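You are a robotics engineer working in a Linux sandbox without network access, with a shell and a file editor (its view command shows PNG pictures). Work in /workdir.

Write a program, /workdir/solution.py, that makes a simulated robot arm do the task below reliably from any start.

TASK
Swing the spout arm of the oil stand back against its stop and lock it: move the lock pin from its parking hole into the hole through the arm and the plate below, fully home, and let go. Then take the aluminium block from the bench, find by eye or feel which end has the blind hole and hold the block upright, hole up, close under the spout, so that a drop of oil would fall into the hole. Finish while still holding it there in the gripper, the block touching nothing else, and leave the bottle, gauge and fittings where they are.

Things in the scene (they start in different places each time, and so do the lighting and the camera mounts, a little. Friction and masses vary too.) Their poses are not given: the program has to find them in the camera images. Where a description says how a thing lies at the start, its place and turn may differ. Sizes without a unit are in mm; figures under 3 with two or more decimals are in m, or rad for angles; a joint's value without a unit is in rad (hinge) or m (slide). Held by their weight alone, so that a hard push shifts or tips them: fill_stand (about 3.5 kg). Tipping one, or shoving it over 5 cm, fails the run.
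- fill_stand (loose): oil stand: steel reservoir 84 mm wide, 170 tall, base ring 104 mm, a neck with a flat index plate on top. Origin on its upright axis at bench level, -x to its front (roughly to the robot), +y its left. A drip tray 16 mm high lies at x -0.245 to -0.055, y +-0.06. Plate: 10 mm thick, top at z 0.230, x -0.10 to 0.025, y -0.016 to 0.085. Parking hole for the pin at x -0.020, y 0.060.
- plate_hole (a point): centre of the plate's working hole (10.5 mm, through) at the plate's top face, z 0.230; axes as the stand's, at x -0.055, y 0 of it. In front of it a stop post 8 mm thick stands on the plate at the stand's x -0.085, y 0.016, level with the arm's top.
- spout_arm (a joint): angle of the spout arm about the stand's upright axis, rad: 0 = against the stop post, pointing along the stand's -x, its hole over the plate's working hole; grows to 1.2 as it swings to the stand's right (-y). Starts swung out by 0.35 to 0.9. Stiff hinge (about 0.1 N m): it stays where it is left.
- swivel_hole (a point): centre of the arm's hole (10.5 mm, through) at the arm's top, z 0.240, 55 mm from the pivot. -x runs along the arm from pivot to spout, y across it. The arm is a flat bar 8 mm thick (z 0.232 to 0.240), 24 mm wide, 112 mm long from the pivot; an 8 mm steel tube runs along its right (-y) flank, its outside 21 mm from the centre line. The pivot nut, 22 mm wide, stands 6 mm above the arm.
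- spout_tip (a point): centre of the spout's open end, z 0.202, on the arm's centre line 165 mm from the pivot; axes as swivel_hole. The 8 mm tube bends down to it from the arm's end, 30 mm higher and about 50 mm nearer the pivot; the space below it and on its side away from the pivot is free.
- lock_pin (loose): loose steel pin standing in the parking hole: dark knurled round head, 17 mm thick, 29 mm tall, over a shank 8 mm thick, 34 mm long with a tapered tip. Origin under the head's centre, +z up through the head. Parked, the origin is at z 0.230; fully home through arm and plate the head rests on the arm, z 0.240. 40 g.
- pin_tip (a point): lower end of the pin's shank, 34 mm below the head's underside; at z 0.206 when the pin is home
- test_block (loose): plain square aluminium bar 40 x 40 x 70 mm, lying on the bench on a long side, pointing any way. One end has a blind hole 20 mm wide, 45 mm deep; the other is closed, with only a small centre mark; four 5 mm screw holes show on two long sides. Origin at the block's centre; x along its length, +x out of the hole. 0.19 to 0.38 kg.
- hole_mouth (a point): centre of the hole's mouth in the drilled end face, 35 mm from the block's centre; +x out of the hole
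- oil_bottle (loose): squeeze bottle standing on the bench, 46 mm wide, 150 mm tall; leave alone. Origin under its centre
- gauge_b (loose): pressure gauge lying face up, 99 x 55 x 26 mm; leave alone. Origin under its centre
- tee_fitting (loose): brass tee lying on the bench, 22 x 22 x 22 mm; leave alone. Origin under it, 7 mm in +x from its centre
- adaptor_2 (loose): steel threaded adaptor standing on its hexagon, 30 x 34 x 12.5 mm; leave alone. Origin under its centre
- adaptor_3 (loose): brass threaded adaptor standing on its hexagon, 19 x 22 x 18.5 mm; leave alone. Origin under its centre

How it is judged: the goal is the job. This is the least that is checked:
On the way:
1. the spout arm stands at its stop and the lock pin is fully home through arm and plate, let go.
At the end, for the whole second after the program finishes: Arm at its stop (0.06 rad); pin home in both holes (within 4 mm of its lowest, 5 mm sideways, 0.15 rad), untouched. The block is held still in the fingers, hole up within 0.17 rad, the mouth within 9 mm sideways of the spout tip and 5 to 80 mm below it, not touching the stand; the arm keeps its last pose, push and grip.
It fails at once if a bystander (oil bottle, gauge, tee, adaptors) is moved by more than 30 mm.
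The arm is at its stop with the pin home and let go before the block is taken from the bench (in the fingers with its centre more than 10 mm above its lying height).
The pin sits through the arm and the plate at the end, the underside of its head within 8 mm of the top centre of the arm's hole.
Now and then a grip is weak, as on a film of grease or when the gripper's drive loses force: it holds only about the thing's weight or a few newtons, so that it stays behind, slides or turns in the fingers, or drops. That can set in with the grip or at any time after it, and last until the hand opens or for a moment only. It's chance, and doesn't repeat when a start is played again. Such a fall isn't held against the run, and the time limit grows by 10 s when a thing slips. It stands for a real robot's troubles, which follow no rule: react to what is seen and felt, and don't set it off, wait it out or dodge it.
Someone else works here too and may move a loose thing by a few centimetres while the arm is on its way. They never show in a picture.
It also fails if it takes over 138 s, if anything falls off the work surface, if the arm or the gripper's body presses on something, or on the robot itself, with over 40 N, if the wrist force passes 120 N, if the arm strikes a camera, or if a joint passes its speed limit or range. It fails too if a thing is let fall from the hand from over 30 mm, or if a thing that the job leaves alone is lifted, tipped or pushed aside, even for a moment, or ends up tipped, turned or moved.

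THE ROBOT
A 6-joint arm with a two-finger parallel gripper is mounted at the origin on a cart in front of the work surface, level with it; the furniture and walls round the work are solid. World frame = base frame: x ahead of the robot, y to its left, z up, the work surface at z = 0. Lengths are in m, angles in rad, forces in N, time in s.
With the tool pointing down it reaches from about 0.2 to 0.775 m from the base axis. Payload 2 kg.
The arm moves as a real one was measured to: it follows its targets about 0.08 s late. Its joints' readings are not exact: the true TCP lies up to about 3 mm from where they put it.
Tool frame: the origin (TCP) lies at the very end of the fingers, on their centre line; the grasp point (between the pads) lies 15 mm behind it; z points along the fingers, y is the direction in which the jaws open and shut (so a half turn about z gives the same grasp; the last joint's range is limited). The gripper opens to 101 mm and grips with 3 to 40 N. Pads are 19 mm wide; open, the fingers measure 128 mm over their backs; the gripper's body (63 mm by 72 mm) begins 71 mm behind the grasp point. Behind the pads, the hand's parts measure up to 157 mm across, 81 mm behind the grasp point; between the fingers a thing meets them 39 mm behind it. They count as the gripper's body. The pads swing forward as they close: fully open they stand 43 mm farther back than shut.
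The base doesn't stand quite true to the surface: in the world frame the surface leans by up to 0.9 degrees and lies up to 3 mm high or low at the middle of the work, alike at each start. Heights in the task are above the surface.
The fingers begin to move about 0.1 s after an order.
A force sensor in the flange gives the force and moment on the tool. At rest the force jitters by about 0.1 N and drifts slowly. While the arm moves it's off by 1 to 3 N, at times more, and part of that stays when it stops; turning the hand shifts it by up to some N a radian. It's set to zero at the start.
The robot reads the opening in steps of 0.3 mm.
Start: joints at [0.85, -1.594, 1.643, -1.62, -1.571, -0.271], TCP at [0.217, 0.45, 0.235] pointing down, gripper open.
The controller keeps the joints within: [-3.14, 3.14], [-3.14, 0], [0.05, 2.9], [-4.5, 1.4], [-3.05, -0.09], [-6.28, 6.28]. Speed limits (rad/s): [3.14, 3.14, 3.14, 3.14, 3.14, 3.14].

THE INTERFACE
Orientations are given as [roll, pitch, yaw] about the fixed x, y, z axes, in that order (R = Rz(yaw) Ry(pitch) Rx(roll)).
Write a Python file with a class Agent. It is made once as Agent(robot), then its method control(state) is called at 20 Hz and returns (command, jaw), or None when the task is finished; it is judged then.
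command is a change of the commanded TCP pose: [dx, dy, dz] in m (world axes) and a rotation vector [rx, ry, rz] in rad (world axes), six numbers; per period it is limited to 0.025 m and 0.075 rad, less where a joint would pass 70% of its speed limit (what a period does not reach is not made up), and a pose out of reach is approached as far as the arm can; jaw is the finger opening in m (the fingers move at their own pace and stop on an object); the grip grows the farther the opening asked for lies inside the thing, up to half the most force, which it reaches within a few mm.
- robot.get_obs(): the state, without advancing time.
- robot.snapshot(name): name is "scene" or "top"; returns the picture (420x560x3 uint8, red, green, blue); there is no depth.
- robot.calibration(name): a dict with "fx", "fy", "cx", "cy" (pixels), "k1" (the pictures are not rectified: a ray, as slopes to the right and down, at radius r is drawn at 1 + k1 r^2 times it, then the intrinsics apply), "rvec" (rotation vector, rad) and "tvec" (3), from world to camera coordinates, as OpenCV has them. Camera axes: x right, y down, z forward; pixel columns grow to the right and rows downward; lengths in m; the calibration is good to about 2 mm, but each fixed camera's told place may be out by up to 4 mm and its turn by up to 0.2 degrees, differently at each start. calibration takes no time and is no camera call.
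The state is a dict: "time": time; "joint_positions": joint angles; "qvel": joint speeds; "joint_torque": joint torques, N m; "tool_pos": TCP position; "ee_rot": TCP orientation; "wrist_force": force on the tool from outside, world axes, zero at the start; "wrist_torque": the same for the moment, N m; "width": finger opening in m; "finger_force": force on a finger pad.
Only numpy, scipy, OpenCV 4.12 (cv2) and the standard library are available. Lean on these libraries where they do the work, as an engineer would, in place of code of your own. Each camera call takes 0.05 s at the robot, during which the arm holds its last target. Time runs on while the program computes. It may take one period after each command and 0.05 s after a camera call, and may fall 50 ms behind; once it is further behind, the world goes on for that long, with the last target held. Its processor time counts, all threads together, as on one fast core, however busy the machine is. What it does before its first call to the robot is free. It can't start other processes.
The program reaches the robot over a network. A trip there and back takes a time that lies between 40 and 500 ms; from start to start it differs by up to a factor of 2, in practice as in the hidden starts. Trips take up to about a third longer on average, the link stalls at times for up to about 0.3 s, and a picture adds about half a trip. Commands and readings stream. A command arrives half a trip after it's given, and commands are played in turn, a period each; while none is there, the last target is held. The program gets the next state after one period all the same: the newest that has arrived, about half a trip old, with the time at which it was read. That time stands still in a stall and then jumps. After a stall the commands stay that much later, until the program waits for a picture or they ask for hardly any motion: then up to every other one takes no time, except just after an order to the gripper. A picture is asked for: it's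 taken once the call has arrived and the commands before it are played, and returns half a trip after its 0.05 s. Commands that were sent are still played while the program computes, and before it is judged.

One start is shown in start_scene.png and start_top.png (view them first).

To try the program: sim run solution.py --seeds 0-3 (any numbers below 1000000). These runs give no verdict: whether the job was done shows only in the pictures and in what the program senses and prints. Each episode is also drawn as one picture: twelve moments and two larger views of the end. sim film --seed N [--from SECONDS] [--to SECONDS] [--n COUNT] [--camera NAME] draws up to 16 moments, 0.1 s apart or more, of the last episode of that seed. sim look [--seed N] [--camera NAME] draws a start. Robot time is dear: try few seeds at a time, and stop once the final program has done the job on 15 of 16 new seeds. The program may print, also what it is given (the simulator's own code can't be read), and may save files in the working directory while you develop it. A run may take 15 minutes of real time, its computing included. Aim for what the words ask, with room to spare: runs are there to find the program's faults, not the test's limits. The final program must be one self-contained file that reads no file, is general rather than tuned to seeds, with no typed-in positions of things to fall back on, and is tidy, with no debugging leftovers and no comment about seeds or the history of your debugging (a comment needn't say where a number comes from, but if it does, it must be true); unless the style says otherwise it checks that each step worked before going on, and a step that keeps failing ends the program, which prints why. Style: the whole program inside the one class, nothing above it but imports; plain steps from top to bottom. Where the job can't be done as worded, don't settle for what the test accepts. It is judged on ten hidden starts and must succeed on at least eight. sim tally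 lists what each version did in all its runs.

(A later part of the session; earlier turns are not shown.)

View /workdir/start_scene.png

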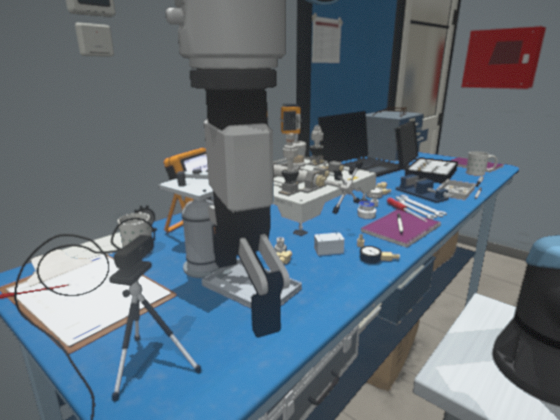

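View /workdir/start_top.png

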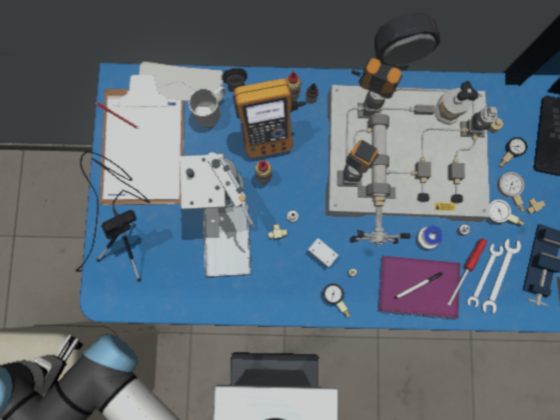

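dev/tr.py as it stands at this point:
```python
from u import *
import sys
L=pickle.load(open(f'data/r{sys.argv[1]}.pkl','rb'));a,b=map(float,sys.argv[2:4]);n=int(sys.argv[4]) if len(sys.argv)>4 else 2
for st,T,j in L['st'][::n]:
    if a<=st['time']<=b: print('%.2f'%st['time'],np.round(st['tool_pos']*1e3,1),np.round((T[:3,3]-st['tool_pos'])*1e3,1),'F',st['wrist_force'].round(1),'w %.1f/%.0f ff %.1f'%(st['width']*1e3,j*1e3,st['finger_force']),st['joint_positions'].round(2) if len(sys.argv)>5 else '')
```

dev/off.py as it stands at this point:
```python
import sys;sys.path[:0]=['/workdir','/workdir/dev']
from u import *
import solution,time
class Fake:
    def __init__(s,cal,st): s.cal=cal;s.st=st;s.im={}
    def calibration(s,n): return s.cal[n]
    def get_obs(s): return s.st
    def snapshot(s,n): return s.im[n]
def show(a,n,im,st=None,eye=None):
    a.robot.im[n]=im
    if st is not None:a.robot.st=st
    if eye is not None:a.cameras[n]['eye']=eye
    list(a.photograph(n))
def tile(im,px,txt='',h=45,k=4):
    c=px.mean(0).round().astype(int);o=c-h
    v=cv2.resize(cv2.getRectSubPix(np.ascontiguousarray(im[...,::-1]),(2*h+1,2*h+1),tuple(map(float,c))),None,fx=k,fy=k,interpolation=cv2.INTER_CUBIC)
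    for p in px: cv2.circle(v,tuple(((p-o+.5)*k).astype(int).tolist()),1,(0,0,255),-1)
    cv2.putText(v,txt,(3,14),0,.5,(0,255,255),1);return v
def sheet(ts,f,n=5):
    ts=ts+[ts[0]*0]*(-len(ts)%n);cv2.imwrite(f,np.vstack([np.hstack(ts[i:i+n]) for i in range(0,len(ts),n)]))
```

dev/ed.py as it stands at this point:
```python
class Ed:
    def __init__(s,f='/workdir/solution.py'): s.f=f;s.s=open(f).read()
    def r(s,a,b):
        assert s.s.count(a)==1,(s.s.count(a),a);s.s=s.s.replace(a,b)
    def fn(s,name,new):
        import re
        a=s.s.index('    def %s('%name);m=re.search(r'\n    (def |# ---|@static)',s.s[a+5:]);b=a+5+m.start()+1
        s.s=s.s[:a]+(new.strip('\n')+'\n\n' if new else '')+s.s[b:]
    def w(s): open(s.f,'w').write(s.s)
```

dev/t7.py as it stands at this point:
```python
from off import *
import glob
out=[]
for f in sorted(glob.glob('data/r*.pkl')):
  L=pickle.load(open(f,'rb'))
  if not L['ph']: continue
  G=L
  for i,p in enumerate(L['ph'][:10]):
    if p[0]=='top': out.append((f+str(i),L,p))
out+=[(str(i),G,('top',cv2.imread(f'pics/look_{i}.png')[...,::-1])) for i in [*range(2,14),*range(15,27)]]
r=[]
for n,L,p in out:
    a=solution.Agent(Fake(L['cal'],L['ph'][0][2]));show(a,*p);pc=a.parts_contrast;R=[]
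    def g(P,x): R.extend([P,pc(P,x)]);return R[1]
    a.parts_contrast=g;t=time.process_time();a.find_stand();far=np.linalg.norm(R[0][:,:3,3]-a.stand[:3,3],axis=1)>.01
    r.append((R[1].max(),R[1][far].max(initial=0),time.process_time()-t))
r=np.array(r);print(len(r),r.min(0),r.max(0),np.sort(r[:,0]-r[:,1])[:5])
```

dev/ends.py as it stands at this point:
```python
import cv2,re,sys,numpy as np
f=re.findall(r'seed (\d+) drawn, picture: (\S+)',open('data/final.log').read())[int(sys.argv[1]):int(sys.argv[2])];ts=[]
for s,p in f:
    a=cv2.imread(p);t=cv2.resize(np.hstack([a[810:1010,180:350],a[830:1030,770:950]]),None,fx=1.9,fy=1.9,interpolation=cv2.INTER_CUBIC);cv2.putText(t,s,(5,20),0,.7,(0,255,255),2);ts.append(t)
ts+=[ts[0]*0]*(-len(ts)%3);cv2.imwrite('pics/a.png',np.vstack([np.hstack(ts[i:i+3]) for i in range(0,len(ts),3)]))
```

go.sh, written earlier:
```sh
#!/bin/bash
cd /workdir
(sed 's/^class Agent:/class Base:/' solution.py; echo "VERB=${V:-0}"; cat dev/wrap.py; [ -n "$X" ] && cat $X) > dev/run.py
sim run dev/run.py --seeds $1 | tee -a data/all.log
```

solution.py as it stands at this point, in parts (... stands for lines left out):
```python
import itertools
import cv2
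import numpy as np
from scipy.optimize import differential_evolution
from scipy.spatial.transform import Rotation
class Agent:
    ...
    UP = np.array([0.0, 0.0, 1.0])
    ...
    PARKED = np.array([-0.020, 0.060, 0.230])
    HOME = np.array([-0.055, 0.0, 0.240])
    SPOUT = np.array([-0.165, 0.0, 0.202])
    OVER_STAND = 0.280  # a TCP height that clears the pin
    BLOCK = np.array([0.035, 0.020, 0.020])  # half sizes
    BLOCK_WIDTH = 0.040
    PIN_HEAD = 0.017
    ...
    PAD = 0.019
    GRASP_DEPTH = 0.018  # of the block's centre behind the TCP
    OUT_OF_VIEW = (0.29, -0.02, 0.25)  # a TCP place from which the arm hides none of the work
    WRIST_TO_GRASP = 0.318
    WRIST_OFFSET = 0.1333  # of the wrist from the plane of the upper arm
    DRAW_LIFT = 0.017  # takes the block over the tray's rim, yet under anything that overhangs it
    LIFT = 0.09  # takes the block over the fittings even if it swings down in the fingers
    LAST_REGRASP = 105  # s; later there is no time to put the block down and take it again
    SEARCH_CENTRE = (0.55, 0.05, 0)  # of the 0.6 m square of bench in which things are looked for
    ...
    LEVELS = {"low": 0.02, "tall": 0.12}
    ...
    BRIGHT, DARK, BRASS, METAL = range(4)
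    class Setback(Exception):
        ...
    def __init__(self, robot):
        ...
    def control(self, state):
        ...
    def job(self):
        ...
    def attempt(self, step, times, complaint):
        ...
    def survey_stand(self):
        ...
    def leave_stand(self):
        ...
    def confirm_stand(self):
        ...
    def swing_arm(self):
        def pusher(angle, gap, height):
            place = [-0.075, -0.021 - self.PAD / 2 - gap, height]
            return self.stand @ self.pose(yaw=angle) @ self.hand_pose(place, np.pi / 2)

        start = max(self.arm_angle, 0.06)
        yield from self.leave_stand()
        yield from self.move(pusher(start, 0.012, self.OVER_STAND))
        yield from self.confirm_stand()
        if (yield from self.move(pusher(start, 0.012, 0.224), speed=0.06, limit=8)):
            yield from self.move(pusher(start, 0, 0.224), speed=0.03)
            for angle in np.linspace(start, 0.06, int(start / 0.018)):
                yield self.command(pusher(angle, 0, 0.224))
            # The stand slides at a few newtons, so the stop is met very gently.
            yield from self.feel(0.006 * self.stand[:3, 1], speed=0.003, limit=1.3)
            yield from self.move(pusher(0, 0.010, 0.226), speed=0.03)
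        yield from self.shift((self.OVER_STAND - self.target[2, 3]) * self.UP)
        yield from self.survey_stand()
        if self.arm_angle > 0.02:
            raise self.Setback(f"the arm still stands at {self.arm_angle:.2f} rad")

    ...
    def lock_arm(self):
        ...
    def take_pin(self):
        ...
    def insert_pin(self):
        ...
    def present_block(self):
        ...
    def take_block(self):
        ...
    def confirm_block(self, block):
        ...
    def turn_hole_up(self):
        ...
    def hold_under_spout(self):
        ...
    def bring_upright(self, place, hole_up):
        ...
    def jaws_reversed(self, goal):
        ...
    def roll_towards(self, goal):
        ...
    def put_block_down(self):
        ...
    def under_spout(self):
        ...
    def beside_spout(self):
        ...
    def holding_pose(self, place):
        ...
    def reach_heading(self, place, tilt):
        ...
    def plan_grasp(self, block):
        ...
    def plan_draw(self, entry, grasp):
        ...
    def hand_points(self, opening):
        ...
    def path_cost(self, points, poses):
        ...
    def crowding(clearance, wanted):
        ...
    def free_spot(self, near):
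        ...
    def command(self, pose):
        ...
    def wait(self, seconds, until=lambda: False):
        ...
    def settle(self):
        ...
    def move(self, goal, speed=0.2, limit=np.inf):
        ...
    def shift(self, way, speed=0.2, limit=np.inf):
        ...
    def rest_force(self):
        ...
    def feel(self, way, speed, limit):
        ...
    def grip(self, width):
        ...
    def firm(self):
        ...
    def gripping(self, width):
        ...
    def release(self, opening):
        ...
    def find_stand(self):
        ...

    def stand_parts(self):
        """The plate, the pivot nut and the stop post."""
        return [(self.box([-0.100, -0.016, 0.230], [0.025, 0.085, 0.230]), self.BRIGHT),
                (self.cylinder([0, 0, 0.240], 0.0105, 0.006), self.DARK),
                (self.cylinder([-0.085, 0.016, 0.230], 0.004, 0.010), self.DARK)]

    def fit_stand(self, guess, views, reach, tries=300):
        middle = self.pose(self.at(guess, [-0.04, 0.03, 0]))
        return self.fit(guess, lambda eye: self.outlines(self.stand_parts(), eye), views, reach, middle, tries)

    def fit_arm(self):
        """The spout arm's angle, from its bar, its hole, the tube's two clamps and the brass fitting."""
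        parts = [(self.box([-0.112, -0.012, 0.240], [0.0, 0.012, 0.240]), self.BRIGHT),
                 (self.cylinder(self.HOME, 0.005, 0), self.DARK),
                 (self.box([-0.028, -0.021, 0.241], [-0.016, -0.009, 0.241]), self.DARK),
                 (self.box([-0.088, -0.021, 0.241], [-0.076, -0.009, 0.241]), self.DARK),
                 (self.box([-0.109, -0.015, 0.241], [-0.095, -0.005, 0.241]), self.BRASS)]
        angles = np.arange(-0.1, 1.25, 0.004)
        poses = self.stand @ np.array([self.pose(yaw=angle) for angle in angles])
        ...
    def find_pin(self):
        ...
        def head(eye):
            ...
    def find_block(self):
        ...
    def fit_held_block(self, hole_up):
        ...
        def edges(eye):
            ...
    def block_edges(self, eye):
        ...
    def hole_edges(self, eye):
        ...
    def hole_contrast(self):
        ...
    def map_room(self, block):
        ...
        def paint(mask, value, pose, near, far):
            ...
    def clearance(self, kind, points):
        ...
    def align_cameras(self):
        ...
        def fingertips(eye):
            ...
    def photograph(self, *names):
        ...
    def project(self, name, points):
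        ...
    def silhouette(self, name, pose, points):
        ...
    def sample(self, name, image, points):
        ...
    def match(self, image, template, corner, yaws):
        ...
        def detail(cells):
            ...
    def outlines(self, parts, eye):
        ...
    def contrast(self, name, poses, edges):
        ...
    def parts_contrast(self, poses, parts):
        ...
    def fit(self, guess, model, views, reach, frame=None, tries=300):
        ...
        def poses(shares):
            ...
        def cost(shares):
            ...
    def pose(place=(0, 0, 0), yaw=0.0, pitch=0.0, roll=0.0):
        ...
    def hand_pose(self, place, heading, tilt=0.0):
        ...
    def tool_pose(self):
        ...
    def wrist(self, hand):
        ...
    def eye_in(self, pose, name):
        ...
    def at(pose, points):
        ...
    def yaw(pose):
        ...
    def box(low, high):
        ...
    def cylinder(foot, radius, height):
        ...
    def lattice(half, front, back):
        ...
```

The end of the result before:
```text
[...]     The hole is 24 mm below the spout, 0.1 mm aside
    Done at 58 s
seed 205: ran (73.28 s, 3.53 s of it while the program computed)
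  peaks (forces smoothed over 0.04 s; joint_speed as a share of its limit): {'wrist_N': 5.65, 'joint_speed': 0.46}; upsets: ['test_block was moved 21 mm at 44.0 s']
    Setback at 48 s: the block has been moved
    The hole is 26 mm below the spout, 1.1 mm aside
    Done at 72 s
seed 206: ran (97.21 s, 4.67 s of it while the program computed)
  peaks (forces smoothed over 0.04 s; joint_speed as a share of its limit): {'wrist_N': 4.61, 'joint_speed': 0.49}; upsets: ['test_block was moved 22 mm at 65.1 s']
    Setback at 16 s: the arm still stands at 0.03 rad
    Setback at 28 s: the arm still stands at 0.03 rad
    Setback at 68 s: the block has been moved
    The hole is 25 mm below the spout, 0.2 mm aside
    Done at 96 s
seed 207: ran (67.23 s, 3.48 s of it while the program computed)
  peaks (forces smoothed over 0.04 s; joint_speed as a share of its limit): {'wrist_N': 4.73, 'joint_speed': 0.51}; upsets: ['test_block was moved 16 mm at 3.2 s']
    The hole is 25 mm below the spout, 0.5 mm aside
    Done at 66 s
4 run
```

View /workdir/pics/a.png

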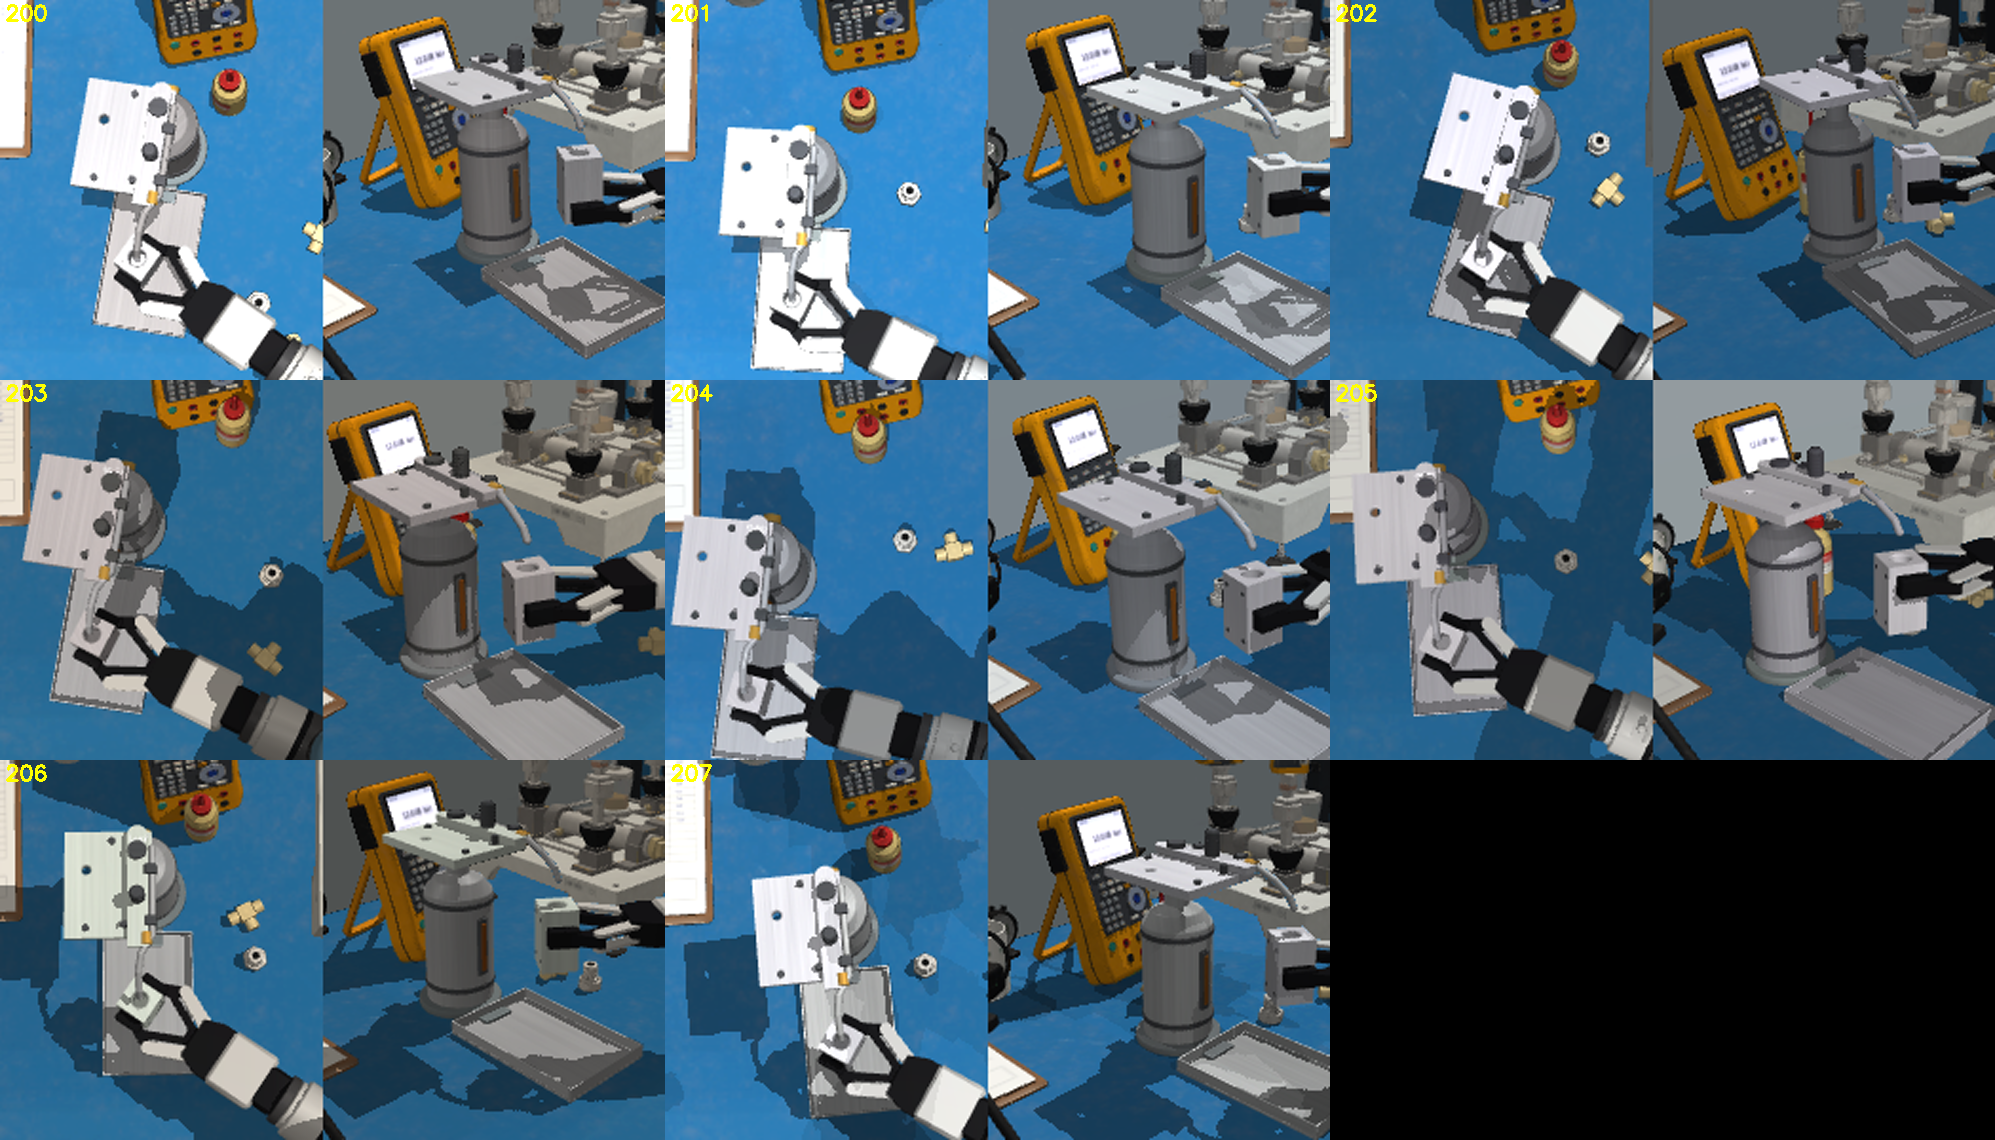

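```bash
cd /workdir; cat > dev/x5.py <<'E'
def job(s):
    yield from s.photograph("top"); s.find_stand()
    yield from s.survey_stand()
    yield from s.attempt(s.swing_arm,1,'x')
Agent.job=job
E
X=dev/x5.py dev/go.sh 206 | tee data/o; K=$(grep LOG data/o | awk '{print $2}'); python3 dev/tr.py $K 10 13 3; python3 - $K <<'E'
import sys;sys.path.insert(0,'dev')
from off import *
import glob
ts=[]
for f in sorted(glob.glob('data/r*.pkl')):
    L=pickle.load(open(f,'rb'))
    if len(L['ph'])<6: continue
    a=solution.Agent(Fake(L['cal'],L['ph'][0][2]))
    for p in L['ph'][4:6]:show(a,*p)
    a.find_stand();y0=a.yaw(a.stand);a.stand,_=a.fit_stand(a.stand,("top", "scene"), [0.008, 0.008, 0.012, 0, 0, 0.05])
    pc=a.parts_contrast;R=[]
    def g(P,x): R.extend(-.1+.004*pc(P[:50],[q]).argmax() for q in x);a.P=x;return pc(P,x)
    a.parts_contrast=g;an=a.fit_arm();print(f,'%.3f'%an,np.array(R),'%.3f'%(y0-a.yaw(a.stand)))
    if sys.argv[1] in f:
        for n,i in (('top',4),('scene',5)):
            for T,P in ((a.stand,a.stand_parts()),(a.stand@a.pose(yaw=an),a.P)):
                e=a.outlines(P,a.eye_in(T,n));ts.append(tile(L['ph'][i][1],a.project(n,a.at(T,(e[:,:3]+e[:,3:6])/2)),'',45,8))
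sheet(ts,'pics/a.png',2)
E
```

View /workdir/pics/a.png

```text
seed 206: ran (18.24 s, 0.97 s of it while the program computed)
  peaks (forces smoothed over 0.04 s; joint_speed as a share of its limit): {'wrist_N': 4.29, 'joint_speed': 0.45}
  printed:
    LOG 464124
    0.6-4.3 survey_stand -> None stand [ 0.6598  0.0937 -0.0003  0.      0.      0.0958] arm 0.5040
    7.0-7.8 confirm_stand -> None tcp [0.6219 0.0163 0.2797] w -0.0000
    10.8-12.5 feel -> True tcp [0.5903 0.0528 0.2237] w -0.0000
    13.3-16.5 survey_stand -> None stand [0.6593 0.0957 0.0002 0.     0.     0.0812] arm 0.0280
    Setback at 16 s: the arm still stands at 0.03 rad
    Stopped at 16 s: x
seed 206 drawn, picture: /workdir/pics/film_49_206.png
1 run
10.02 [612.7  27.3 223.7] [-9.9  9.   0. ] F [ 0.1 -4.  -0.3] w -0.0/0 ff 1.4 
10.17 [609.5  29.7 223.7] [-9.5  9.4  0.1] F [ 0.  -4.1 -0.6] w -0.0/0 ff 1.4 
10.33 [606.8  32.  223.6] [-9.5 10.2  0.1] F [-0.1 -3.5 -0.3] w -0.0/0 ff 1.3 
10.48 [604.   34.6 223.6] [-9.1 10.7  0.1] F [ 1.1 -3.4 -1.4] w -0.0/0 ff 1.2 
10.62 [601.3  37.3 223.6] [-8.7 11.2  0.2] F [ 0.7 -2.9 -1.8] w -0.0/0 ff 1.2 
10.76 [598.9  40.  223.6] [-8.5 11.9  0.2] F [ 1.  -3.4 -2.1] w -0.0/0 ff 1.1 
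10.91 [596.4  43.1 223.6] [-6.   8.8  0.1] F [ 2.1 -3.  -0.9] w 0.0/0 ff 1.0 
10.97 [595.5  44.3 223.6] [-5.   7.6  0.1] F [ 1.7 -2.4 -0.3] w 0.0/0 ff 1.0 
11.22 [591.7  49.8 223.7] [-1.2  2.1  0.1] F [ 1.5 -1.6 -1.2] w 0.0/0 ff 0.9 
11.35 [590.5  51.7 223.7] [-0.1  0.3  0. ] F [ 1.  -1.9 -0.7] w 0.0/0 ff 0.8 
11.51 [590.5  51.7 223.7] [-0.1  0.4  0.1] F [ 1.  -1.9 -0.5] w 0.0/0 ff 0.8 
11.63 [590.5  51.7 223.7] [-0.1  0.8  0.1] F [ 1.2 -1.8 -0.6] w 0.0/0 ff 0.8 
11.83 [590.5  51.7 223.7] [-0.2  1.3  0.1] F [ 0.9 -1.8 -0.5] w 0.0/0 ff 0.8 
11.95 [590.5  51.7 223.7] [-0.2  1.7  0.1] F [ 1.2 -2.2 -0.5] w 0.0/0 ff 0.8 
12.13 [590.4  52.2 223.7] [-0.2  1.7  0.1] F [ 0.7 -2.1 -0.3] w 0.0/0 ff 0.9 
12.26 [590.3  52.5 223.7] [-0.1  1.8  0.1] F [ 0.4 -2.3 -0.3] w -0.0/0 ff 1.0 
12.43 [590.3  52.8 223.7] [0. 0. 0.] F [ 0.  -3.5 -0.5] w -0.0/0 ff 1.5 
12.55 [590.2  53.1 223.7] [-0.4 -2.3  0.6] F [-0.5 -4.3 -0.5] w -0.0/0 ff 2.0 
12.74 [590.2  53.6 223.7] [-0.9 -6.5  1.8] F [-0.6 -4.2 -0.3] w -0.0/0 ff 2.0 
12.88 [590.1  53.4 223.6] [-1.1 -7.2  3.7] F [-0.8 -1.2 -0.1] w -0.0/0 ff 0.4 
data/r188515.pkl -0.016 [-0.028 -0.02   0.04  -0.012 -0.004] 0.008
data/r212054.pkl -0.012 [-0.028 -0.004  0.012  0.012 -0.008] 0.004
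data/r217791.pkl -0.016 [-0.048 -0.02  -0.036 -0.012 -0.016] 0.016
data/r294226.pkl -0.020 [-0.032 -0.02  -0.028 -0.024 -0.016] -0.021
data/r29960.pkl -0.028 [-0.032 -0.032 -0.028 -0.032 -0.012] -0.005
data/r354984.pkl -0.008 [-0.024 -0.008  0.04  -0.016 -0.004] -0.011
data/r374013.pkl -0.016 [-0.02  -0.012 -0.036 -0.008 -0.012] 0.002
data/r401623.pkl -0.020 [-0.028 -0.032 -0.02  -0.016 -0.016] 0.004
data/r402365.pkl -0.016 [-0.04  -0.008 -0.012 -0.02  -0.016] -0.000
data/r425090.pkl -0.012 [-0.012 -0.012  0.008 -0.024 -0.008] -0.002
data/r435967.pkl -0.012 [-0.024 -0.012 -0.02   0.    -0.008] 0.002
data/r464124.pkl 0.000 [-0.008  0.008  0.004  0.     0.   ] 0.014
data/r481644.pkl -0.016 [-0.024 -0.024  0.012 -0.016 -0.008] 0.004
data/r527115.pkl -0.008 [-0.032 -0.024  0.004  0.    -0.008] 0.000
data/r556737.pkl -0.016 [-0.052 -0.028 -0.008  0.    -0.016] -0.007
data/r584398.pkl -0.016 [-0.016 -0.008  0.008 -0.024 -0.012] 0.001
data/r621276.pkl -0.012 [-0.02  -0.012 -0.016  0.    -0.012] -0.018
data/r718358.pkl 0.000 [-0.016 -0.008 -0.008 -0.004  0.   ] 0.029
data/r850367.pkl -0.012 [-0.028 -0.008  0.032 -0.016  0.   ] -0.001
data/r90772.pkl 0.004 [-0.008  0.032 -0.008  0.008  0.   ] 0.011
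data/r93398.pkl -0.008 [-0.028 -0.02   0.024  0.    -0.004] -0.011
data/r96159.pkl -0.016 [-0.036 -0.016  0.024 -0.016 -0.016] 0.006
```

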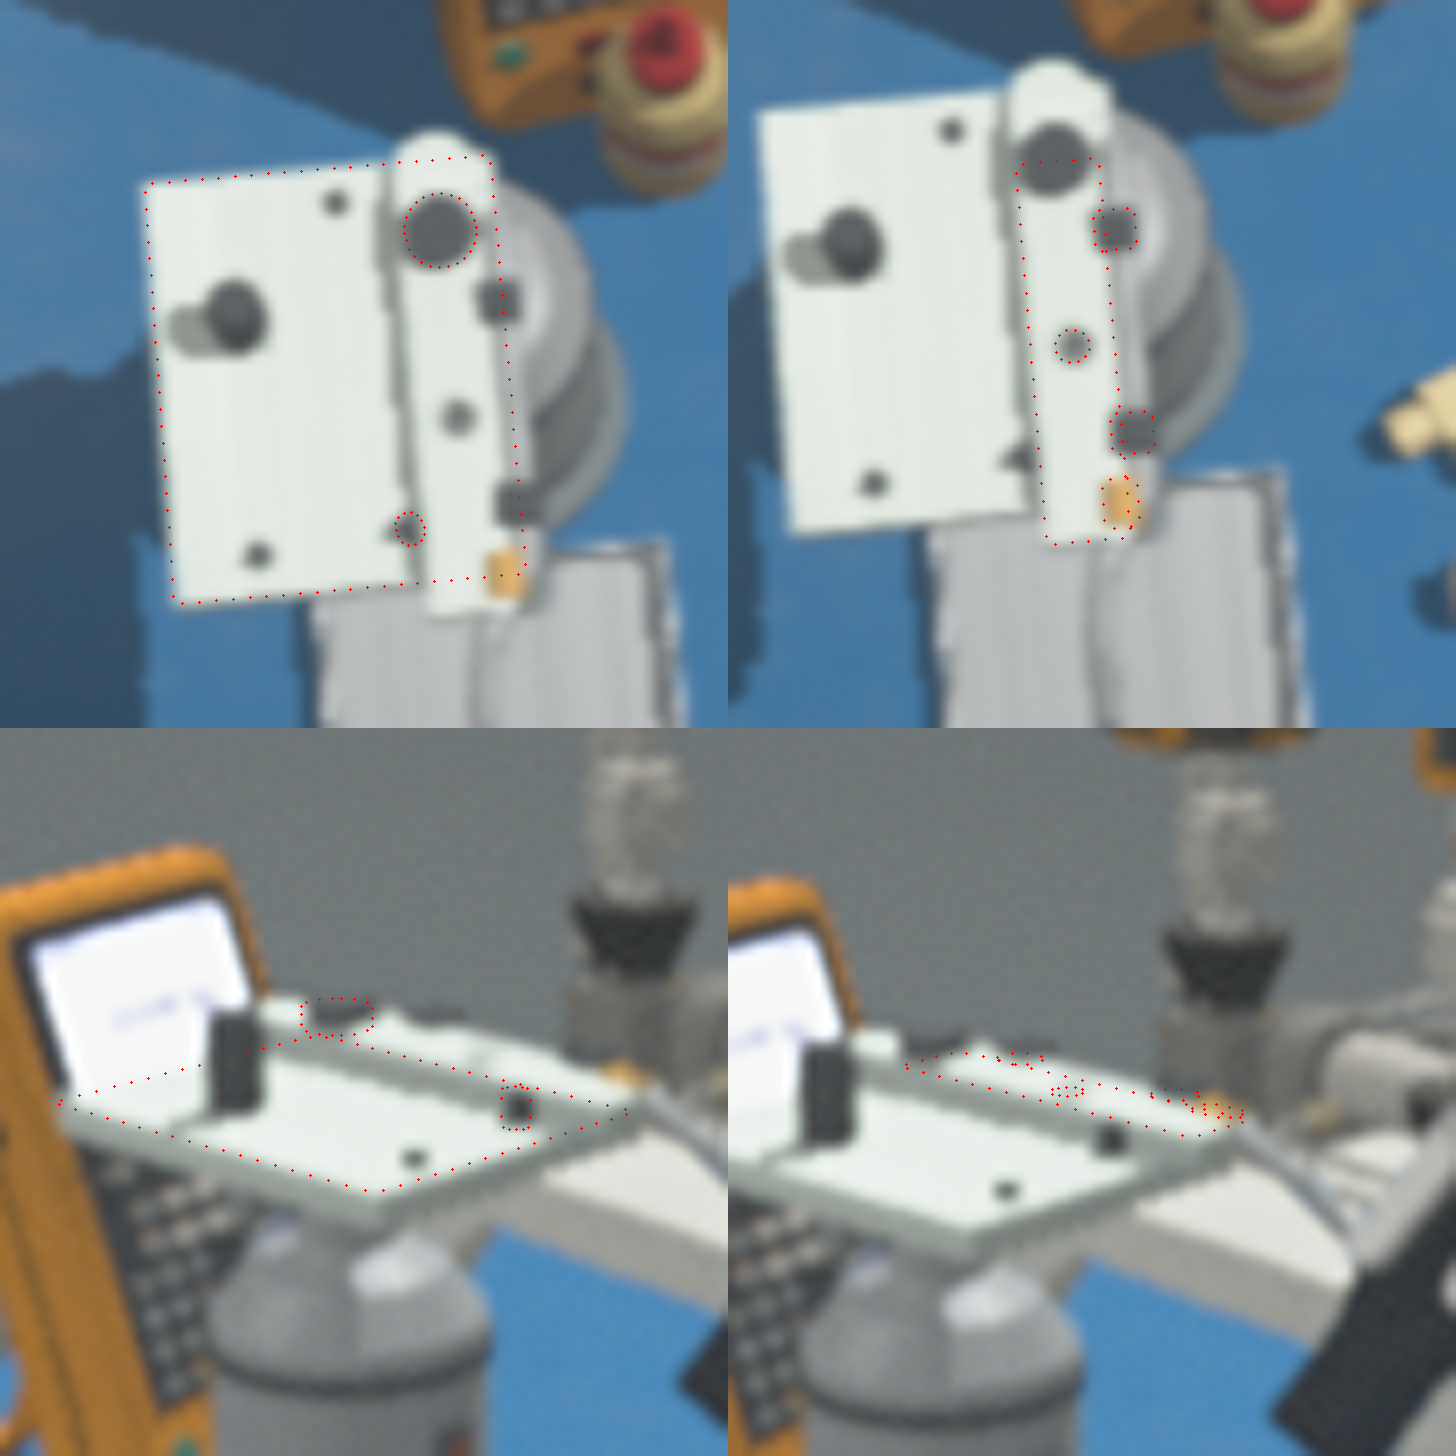

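```bash
cd /workdir; cat > dev/t8.py <<'E'
from off import *
import glob
A=[]
for f in sorted(glob.glob('data/r*.pkl')):
    L=pickle.load(open(f,'rb'))
    if len(L['ph'])<6: continue
    r=[]
    for k,i in enumerate((4,4,7,7)):
        if len(L['ph'])<i+2 or L['ph'][i][0]!='top': i=4
        a=solution.Agent(Fake(L['cal'],L['ph'][0][2]));a.random=np.random.default_rng(k)
        for p in L['ph'][i:i+2]:show(a,*p)
        a.find_stand();y0=a.yaw(a.stand);a.stand,_=a.fit_stand(a.stand,("top", "scene"), [0.008, 0.008, 0.012, 0, 0, 0.05])
        r.append([a.fit_arm(),y0-a.yaw(a.stand),a.yaw(a.stand),*a.stand[:3,3]])
    A.append(r)
    j=[p for p in L['ph'][:7] if p[0]=='scene']
    for p in (j[-1],):
        show(a,*p);h=a.fit_stand(a.stand,("scene",), [0.004, 0.004, 0, 0, 0, 0.02])[1];e=a.fit_stand(a.stand,("scene",), [0.05, 0.05, 0, 0, 0, 0.3], tries=3000)[1]
        if e>h+.02:print('confirm',f,h,e)
A=np.array(A);print('arm mean %.3f sd %.3f min %.3f max %.3f'%(A[...,0].mean(),A[...,0].std(),A[...,0].min(),A[...,0].max()),'dyaw sd %.4f'%A[...,1].std(),'spread',np.ptp(A,axis=1).max(0))
E
python3 dev/t8.py; cd dev; python3 - <<'E'
from ed import *
e=Ed()
e.fn('fit_stand','''
    def fit_stand(self, guess, views, reach, tries=300):
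        def edges(eye):
            plate, *others = (self.outlines([part], eye) for part in self.stand_parts())
            return np.vstack([plate[plate[:, 1] > 0.016], *others])  # the arm may hide the plate's right side

        return self.fit(guess, edges, views, reach, self.pose(self.at(guess, [-0.04, 0.04, 0])), tries)
''')
e.r("self.arm_angle > 0.02:","self.arm_angle > 0.025:")
e.w()
E
cd ..; python3 dev/t8.py; python3 dev/t7.py
```

```text
arm mean -0.012 sd 0.007 min -0.028 max 0.008 dyaw sd 0.0110 spread [0.028  0.0415 0.0175 0.0007 0.0009 0.0007]
arm mean 0.003 sd 0.005 min -0.008 max 0.012 dyaw sd 0.0061 spread [0.016  0.0137 0.0105 0.0008 0.0005 0.0005]
130 [0.5326 0.0524 0.2882] [0.7189 0.3779 0.4163] [0.2298 0.2435 0.2583 0.2589 0.2615]
```

```bash
cd /workdir; md5sum solution.py; sim run solution.py --seeds 300-303 | tee data/final.log | grep -v -e drawn -e printed:; sim run solution.py --seeds 304-307 | tee -a data/final.log | grep -v -e drawn -e printed:; python3 dev/ends.py 0 8
```

View /workdir/pics/a.png

```text
96a59d2c8c7a229218ba9e8f8ed735c2  solution.py
seed 300: ran (66.13 s, 3.32 s of it while the program computed)
  peaks (forces smoothed over 0.04 s; joint_speed as a share of its limit): {'wrist_N': 6.02, 'joint_speed': 0.47}; upsets: ['test_block was moved 15 mm at 41.2 s']
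    Setback at 44 s: the block has been moved
    The hole is 25 mm below the spout, 1.1 mm aside
    Done at 65 s
seed 301: ran (69.03 s, 3.2 s of it while the program computed)
  peaks (forces smoothed over 0.04 s; joint_speed as a share of its limit): {'wrist_N': 7.12, 'joint_speed': 0.51}; upsets: ['test_block was moved 23 mm at 43.3 s']
    Setback at 46 s: the block has been moved
    The hole is 25 mm below the spout, 1.0 mm aside
    Done at 68 s
seed 302: ran (72.27 s, 3.46 s of it while the program computed)
  peaks (forces smoothed over 0.04 s; joint_speed as a share of its limit): {'wrist_N': 5.93, 'joint_speed': 0.49}; upsets: ['test_block was moved 35 mm at 44.6 s']
    Setback at 48 s: the block has been moved
    The hole is 26 mm below the spout, 0.1 mm aside
    Done at 71 s
seed 303: ran (62.64 s, 3.2 s of it while the program computed)
  peaks (forces smoothed over 0.04 s; joint_speed as a share of its limit): {'wrist_N': 5.7, 'joint_speed': 0.51}
    The hole is 26 mm below the spout, 1.0 mm aside
    Done at 61 s
4 run
seed 304: ran (59.08 s, 2.83 s of it while the program computed)
  peaks (forces smoothed over 0.04 s; joint_speed as a share of its limit): {'wrist_N': 4.81, 'joint_speed': 0.46}
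    The hole is 25 mm below the spout, 0.5 mm aside
    Done at 58 s
seed 305: ran (66.19 s, 3.49 s of it while the program computed)
  peaks (forces smoothed over 0.04 s; joint_speed as a share of its limit): {'wrist_N': 4.8, 'joint_speed': 0.5}; upsets: ['test_block was moved 32 mm at 39.1 s']
    Setback at 43 s: the block has been moved
    The hole is 24 mm below the spout, 1.6 mm aside
    Done at 65 s
seed 306: ran (60.64 s, 2.77 s of it while the program computed)
  peaks (forces smoothed over 0.04 s; joint_speed as a share of its limit): {'wrist_N': 5.03, 'joint_speed': 0.49}; upsets: ['test_block was moved 31 mm at 9.2 s']
    The hole is 25 mm below the spout, 0.6 mm aside
    Done at 59 s
seed 307: ran (59.82 s, 2.57 s of it while the program computed)
  peaks (forces smoothed over 0.04 s; joint_speed as a share of its limit): {'wrist_N': 5.89, 'joint_speed': 0.49}
    The hole is 25 mm below the spout, 0.3 mm aside
    Done at 58 s
4 run
```

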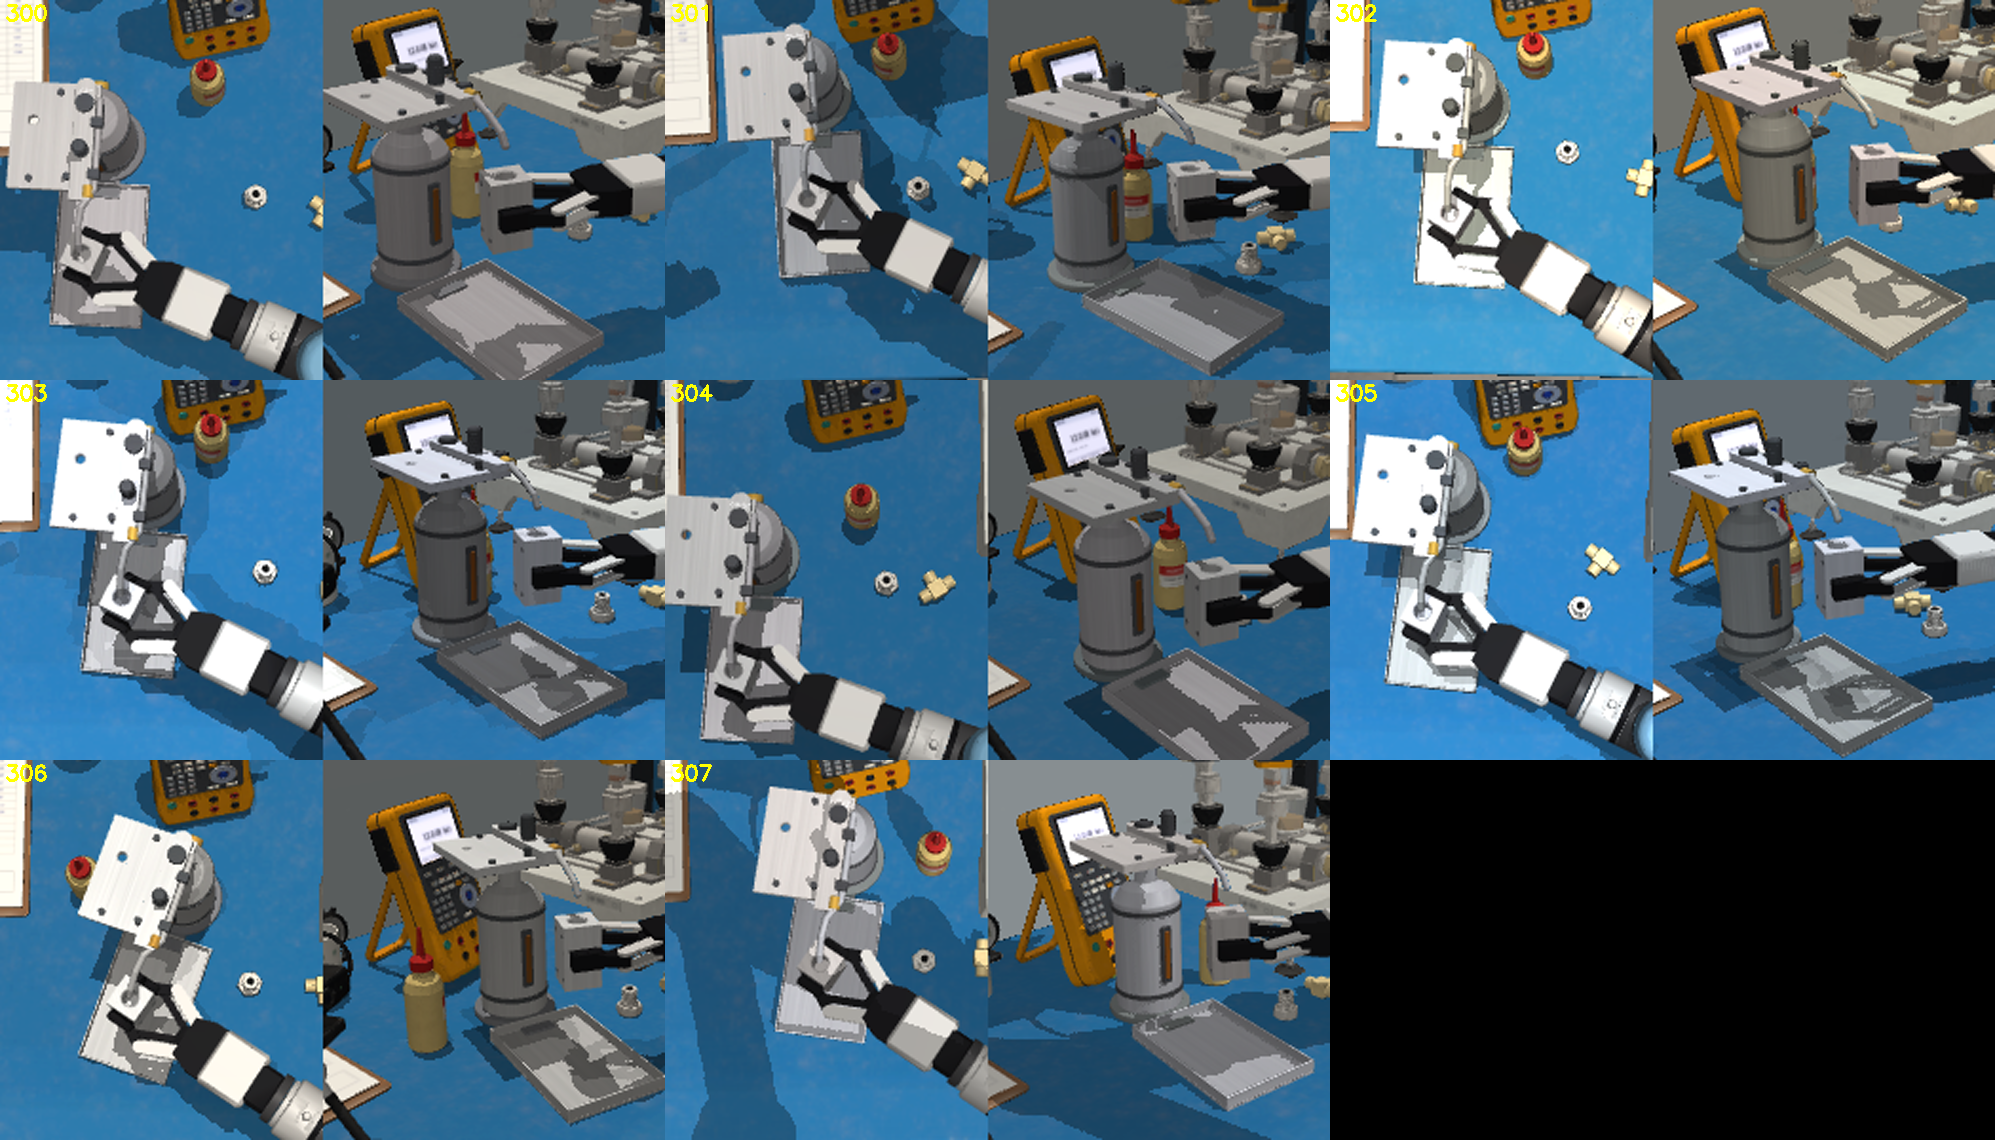

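```bash
cd /workdir; sim run solution.py --seeds 308-311 | tee -a data/final.log | grep -v -e drawn -e printed:; sim run solution.py --seeds 312-315 | tee -a data/final.log | grep -v -e drawn -e printed:; python3 dev/ends.py 8 16; sim tally; md5sum solution.py
```

View /workdir/pics/a.png

```text
seed 308: ran (68.88 s, 3.02 s of it while the program computed)
  peaks (forces smoothed over 0.04 s; joint_speed as a share of its limit): {'wrist_N': 5.1, 'joint_speed': 0.51}; upsets: ['test_block was moved 21 mm at 39.9 s']
    The hole is 25 mm below the spout, 0.4 mm aside
    Done at 67 s
seed 309: ran (68.11 s, 3.31 s of it while the program computed)
  peaks (forces smoothed over 0.04 s; joint_speed as a share of its limit): {'wrist_N': 5.54, 'joint_speed': 0.48}
    The hole is 25 mm below the spout, 1.2 mm aside
    Done at 67 s
seed 310: ran (68.55 s, 3.09 s of it while the program computed)
  peaks (forces smoothed over 0.04 s; joint_speed as a share of its limit): {'wrist_N': 5.39, 'joint_speed': 0.48}
    The hole is 26 mm below the spout, 0.3 mm aside
    Done at 67 s
seed 311: ran (56.8 s, 2.78 s of it while the program computed)
  peaks (forces smoothed over 0.04 s; joint_speed as a share of its limit): {'wrist_N': 5.89, 'joint_speed': 0.47}
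    The hole is 26 mm below the spout, 0.8 mm aside
    Done at 55 s
4 run
seed 312: ran (75.26 s, 3.64 s of it while the program computed)
  peaks (forces smoothed over 0.04 s; joint_speed as a share of its limit): {'wrist_N': 5.41, 'joint_speed': 0.48}; upsets: ['test_block was moved 31 mm at 41.4 s']
    Setback at 45 s: the block has been moved
    The hole is 25 mm below the spout, 1.0 mm aside
    Done at 74 s
seed 313: ran (67.73 s, 3.33 s of it while the program computed)
  peaks (forces smoothed over 0.04 s; joint_speed as a share of its limit): {'wrist_N': 4.84, 'joint_speed': 0.46}; upsets: ['test_block was moved 16 mm at 6.8 s']
    The hole is 27 mm below the spout, 0.4 mm aside
    Done at 66 s
seed 314: ran (76.29 s, 3.88 s of it while the program computed)
  peaks (forces smoothed over 0.04 s; joint_speed as a share of its limit): {'wrist_N': 4.94, 'joint_speed': 0.51}; upsets: ['test_block was moved 18 mm at 44.1 s']
    Setback at 47 s: the block has been moved
    The hole is 25 mm below the spout, 0.5 mm aside
    Done at 75 s
seed 315: ran (77.45 s, 3.17 s of it while the program computed)
  peaks (forces smoothed over 0.04 s; joint_speed as a share of its limit): {'wrist_N': 5.14, 'joint_speed': 0.5}
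    Setback at 34 s: the pin is not home
    The hole is 26 mm below the spout, 0.3 mm aside
    Done at 76 s
4 run
versions 1-6: 10 runs
version 7, dev/run.py: 7 runs, on seeds 1,9-14; peak wrist force 6 N, highest fall 0 mm, largest shift of a thing to be left alone 0 mm
version 8, dev/run.py: 2 runs, on seeds 13; peak wrist force 6 N, highest fall 0 mm, largest shift of a thing to be left alone 0 mm
version 9, dev/run.py: 2 runs, on seeds 13,15; peak wrist force 45 N, highest fall 0 mm, largest shift of a thing to be left alone 0 mm
version 10, dev/run.py: 3 runs, on seeds 16-18; peak wrist force 53 N, highest fall 0 mm, largest shift of a thing to be left alone 0 mm
version 11, dev/run.py: 1 runs, on seeds 1; peak wrist force 15 N, highest fall 0 mm, largest shift of a thing to be left alone 0 mm
version 12, dev/run.py: 4 runs, on seeds 20-23; peak wrist force 6 N, highest fall 0 mm, largest shift of a thing to be left alone 0 mm
version 13, solution.py: 8 runs, on seeds 100-107; peak wrist force 42 N, highest fall 0 mm, largest shift of a thing to be left alone 0 mm
version 14, dev/run.py: 1 runs, on seeds 103; peak wrist force 41 N, highest fall 0 mm, largest shift of a thing to be left alone 0 mm
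version 15, dev/run.py: 2 runs, on seeds 16,103; peak wrist force 6 N, highest fall 0 mm, largest shift of a thing to be left alone 0 mm
version 16, solution.py: 8 runs, on seeds 200-207; peak wrist force 6 N, highest fall 14 mm, largest shift of a thing to be left alone 0 mm
version 17, dev/run.py: 1 runs, on seeds 206; peak wrist force 4 N, highest fall 0 mm, largest shift of a thing to be left alone 0 mm
version 18, solution.py as it stands: 16 runs, on seeds 300-315; peak wrist force 7 N, highest fall 0 mm, largest shift of a thing to be left alone 0 mm
96a59d2c8c7a229218ba9e8f8ed735c2  solution.py
```

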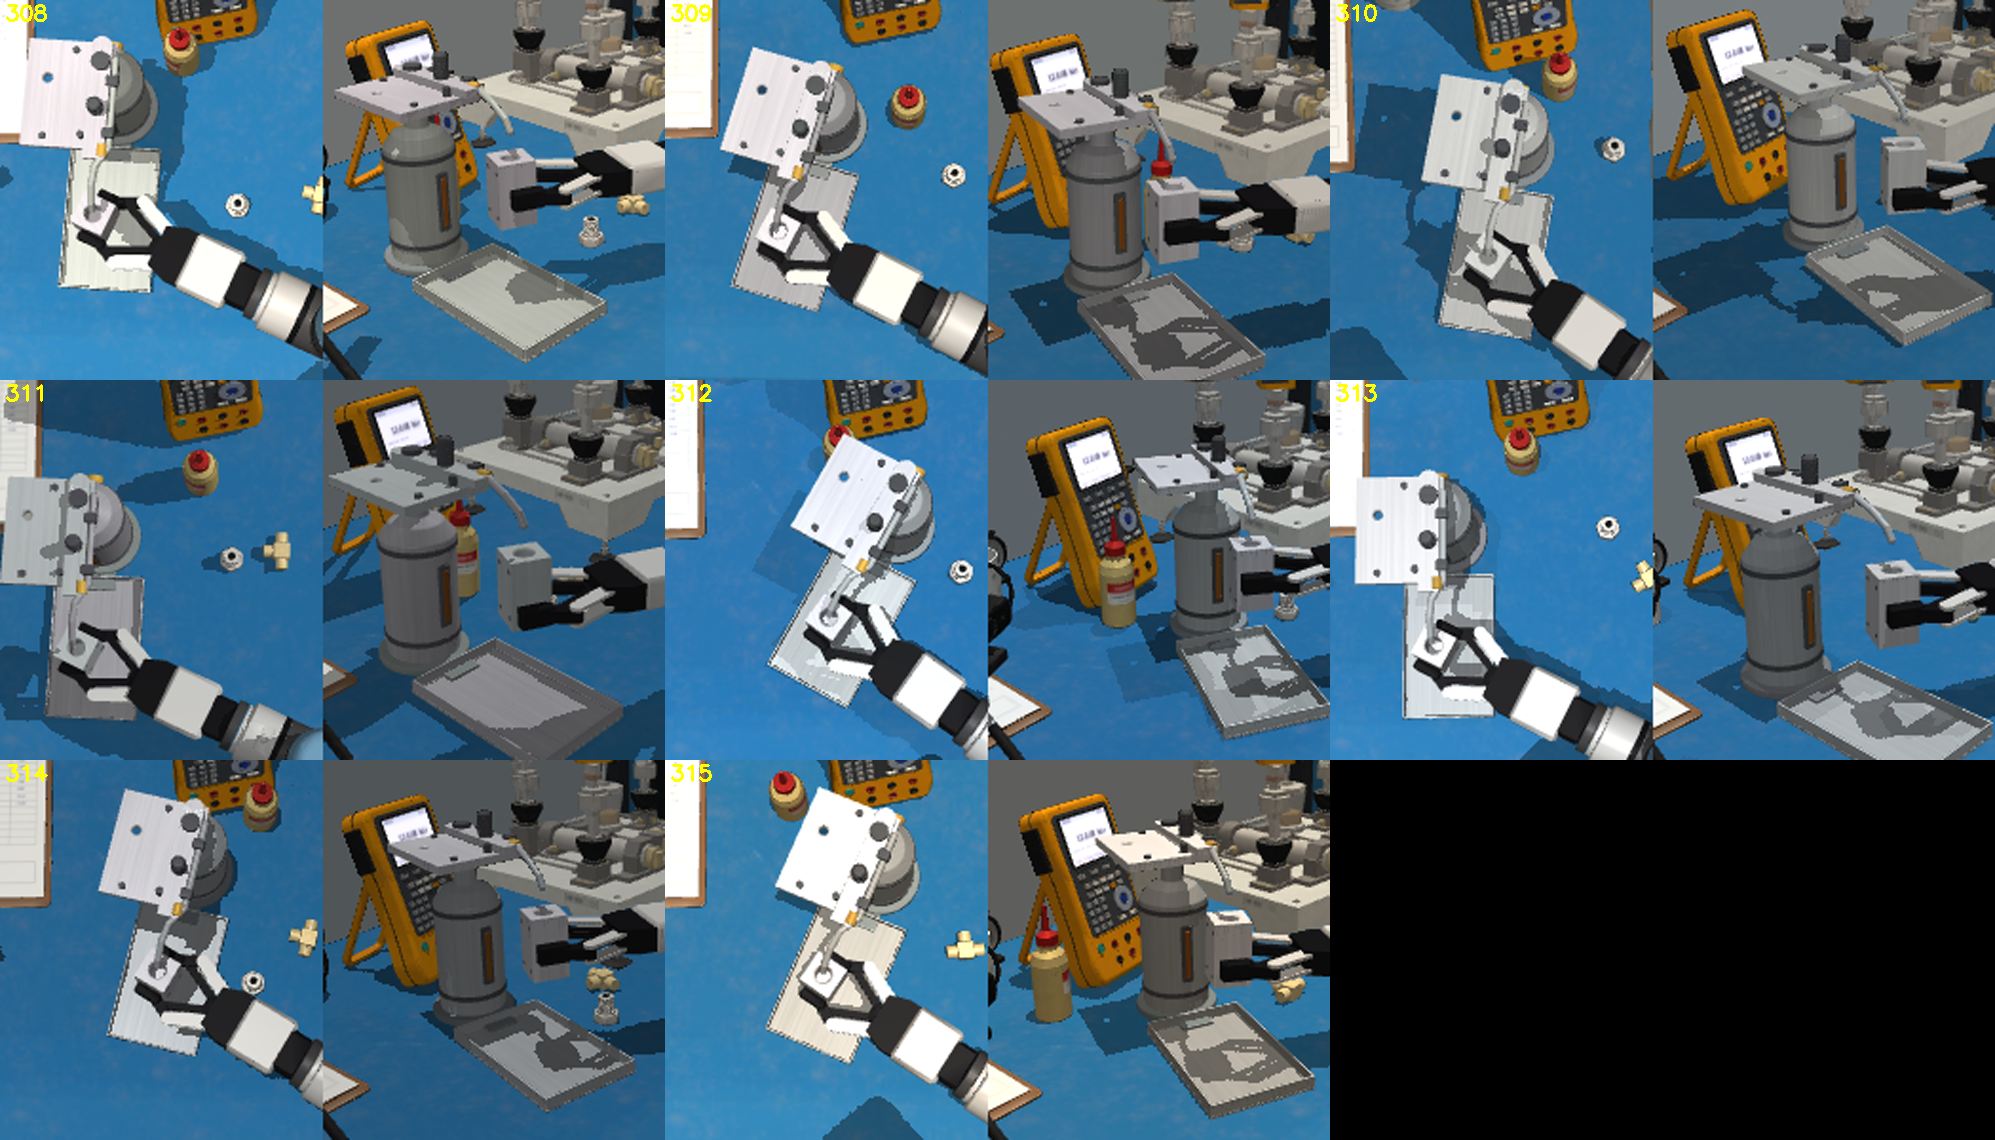

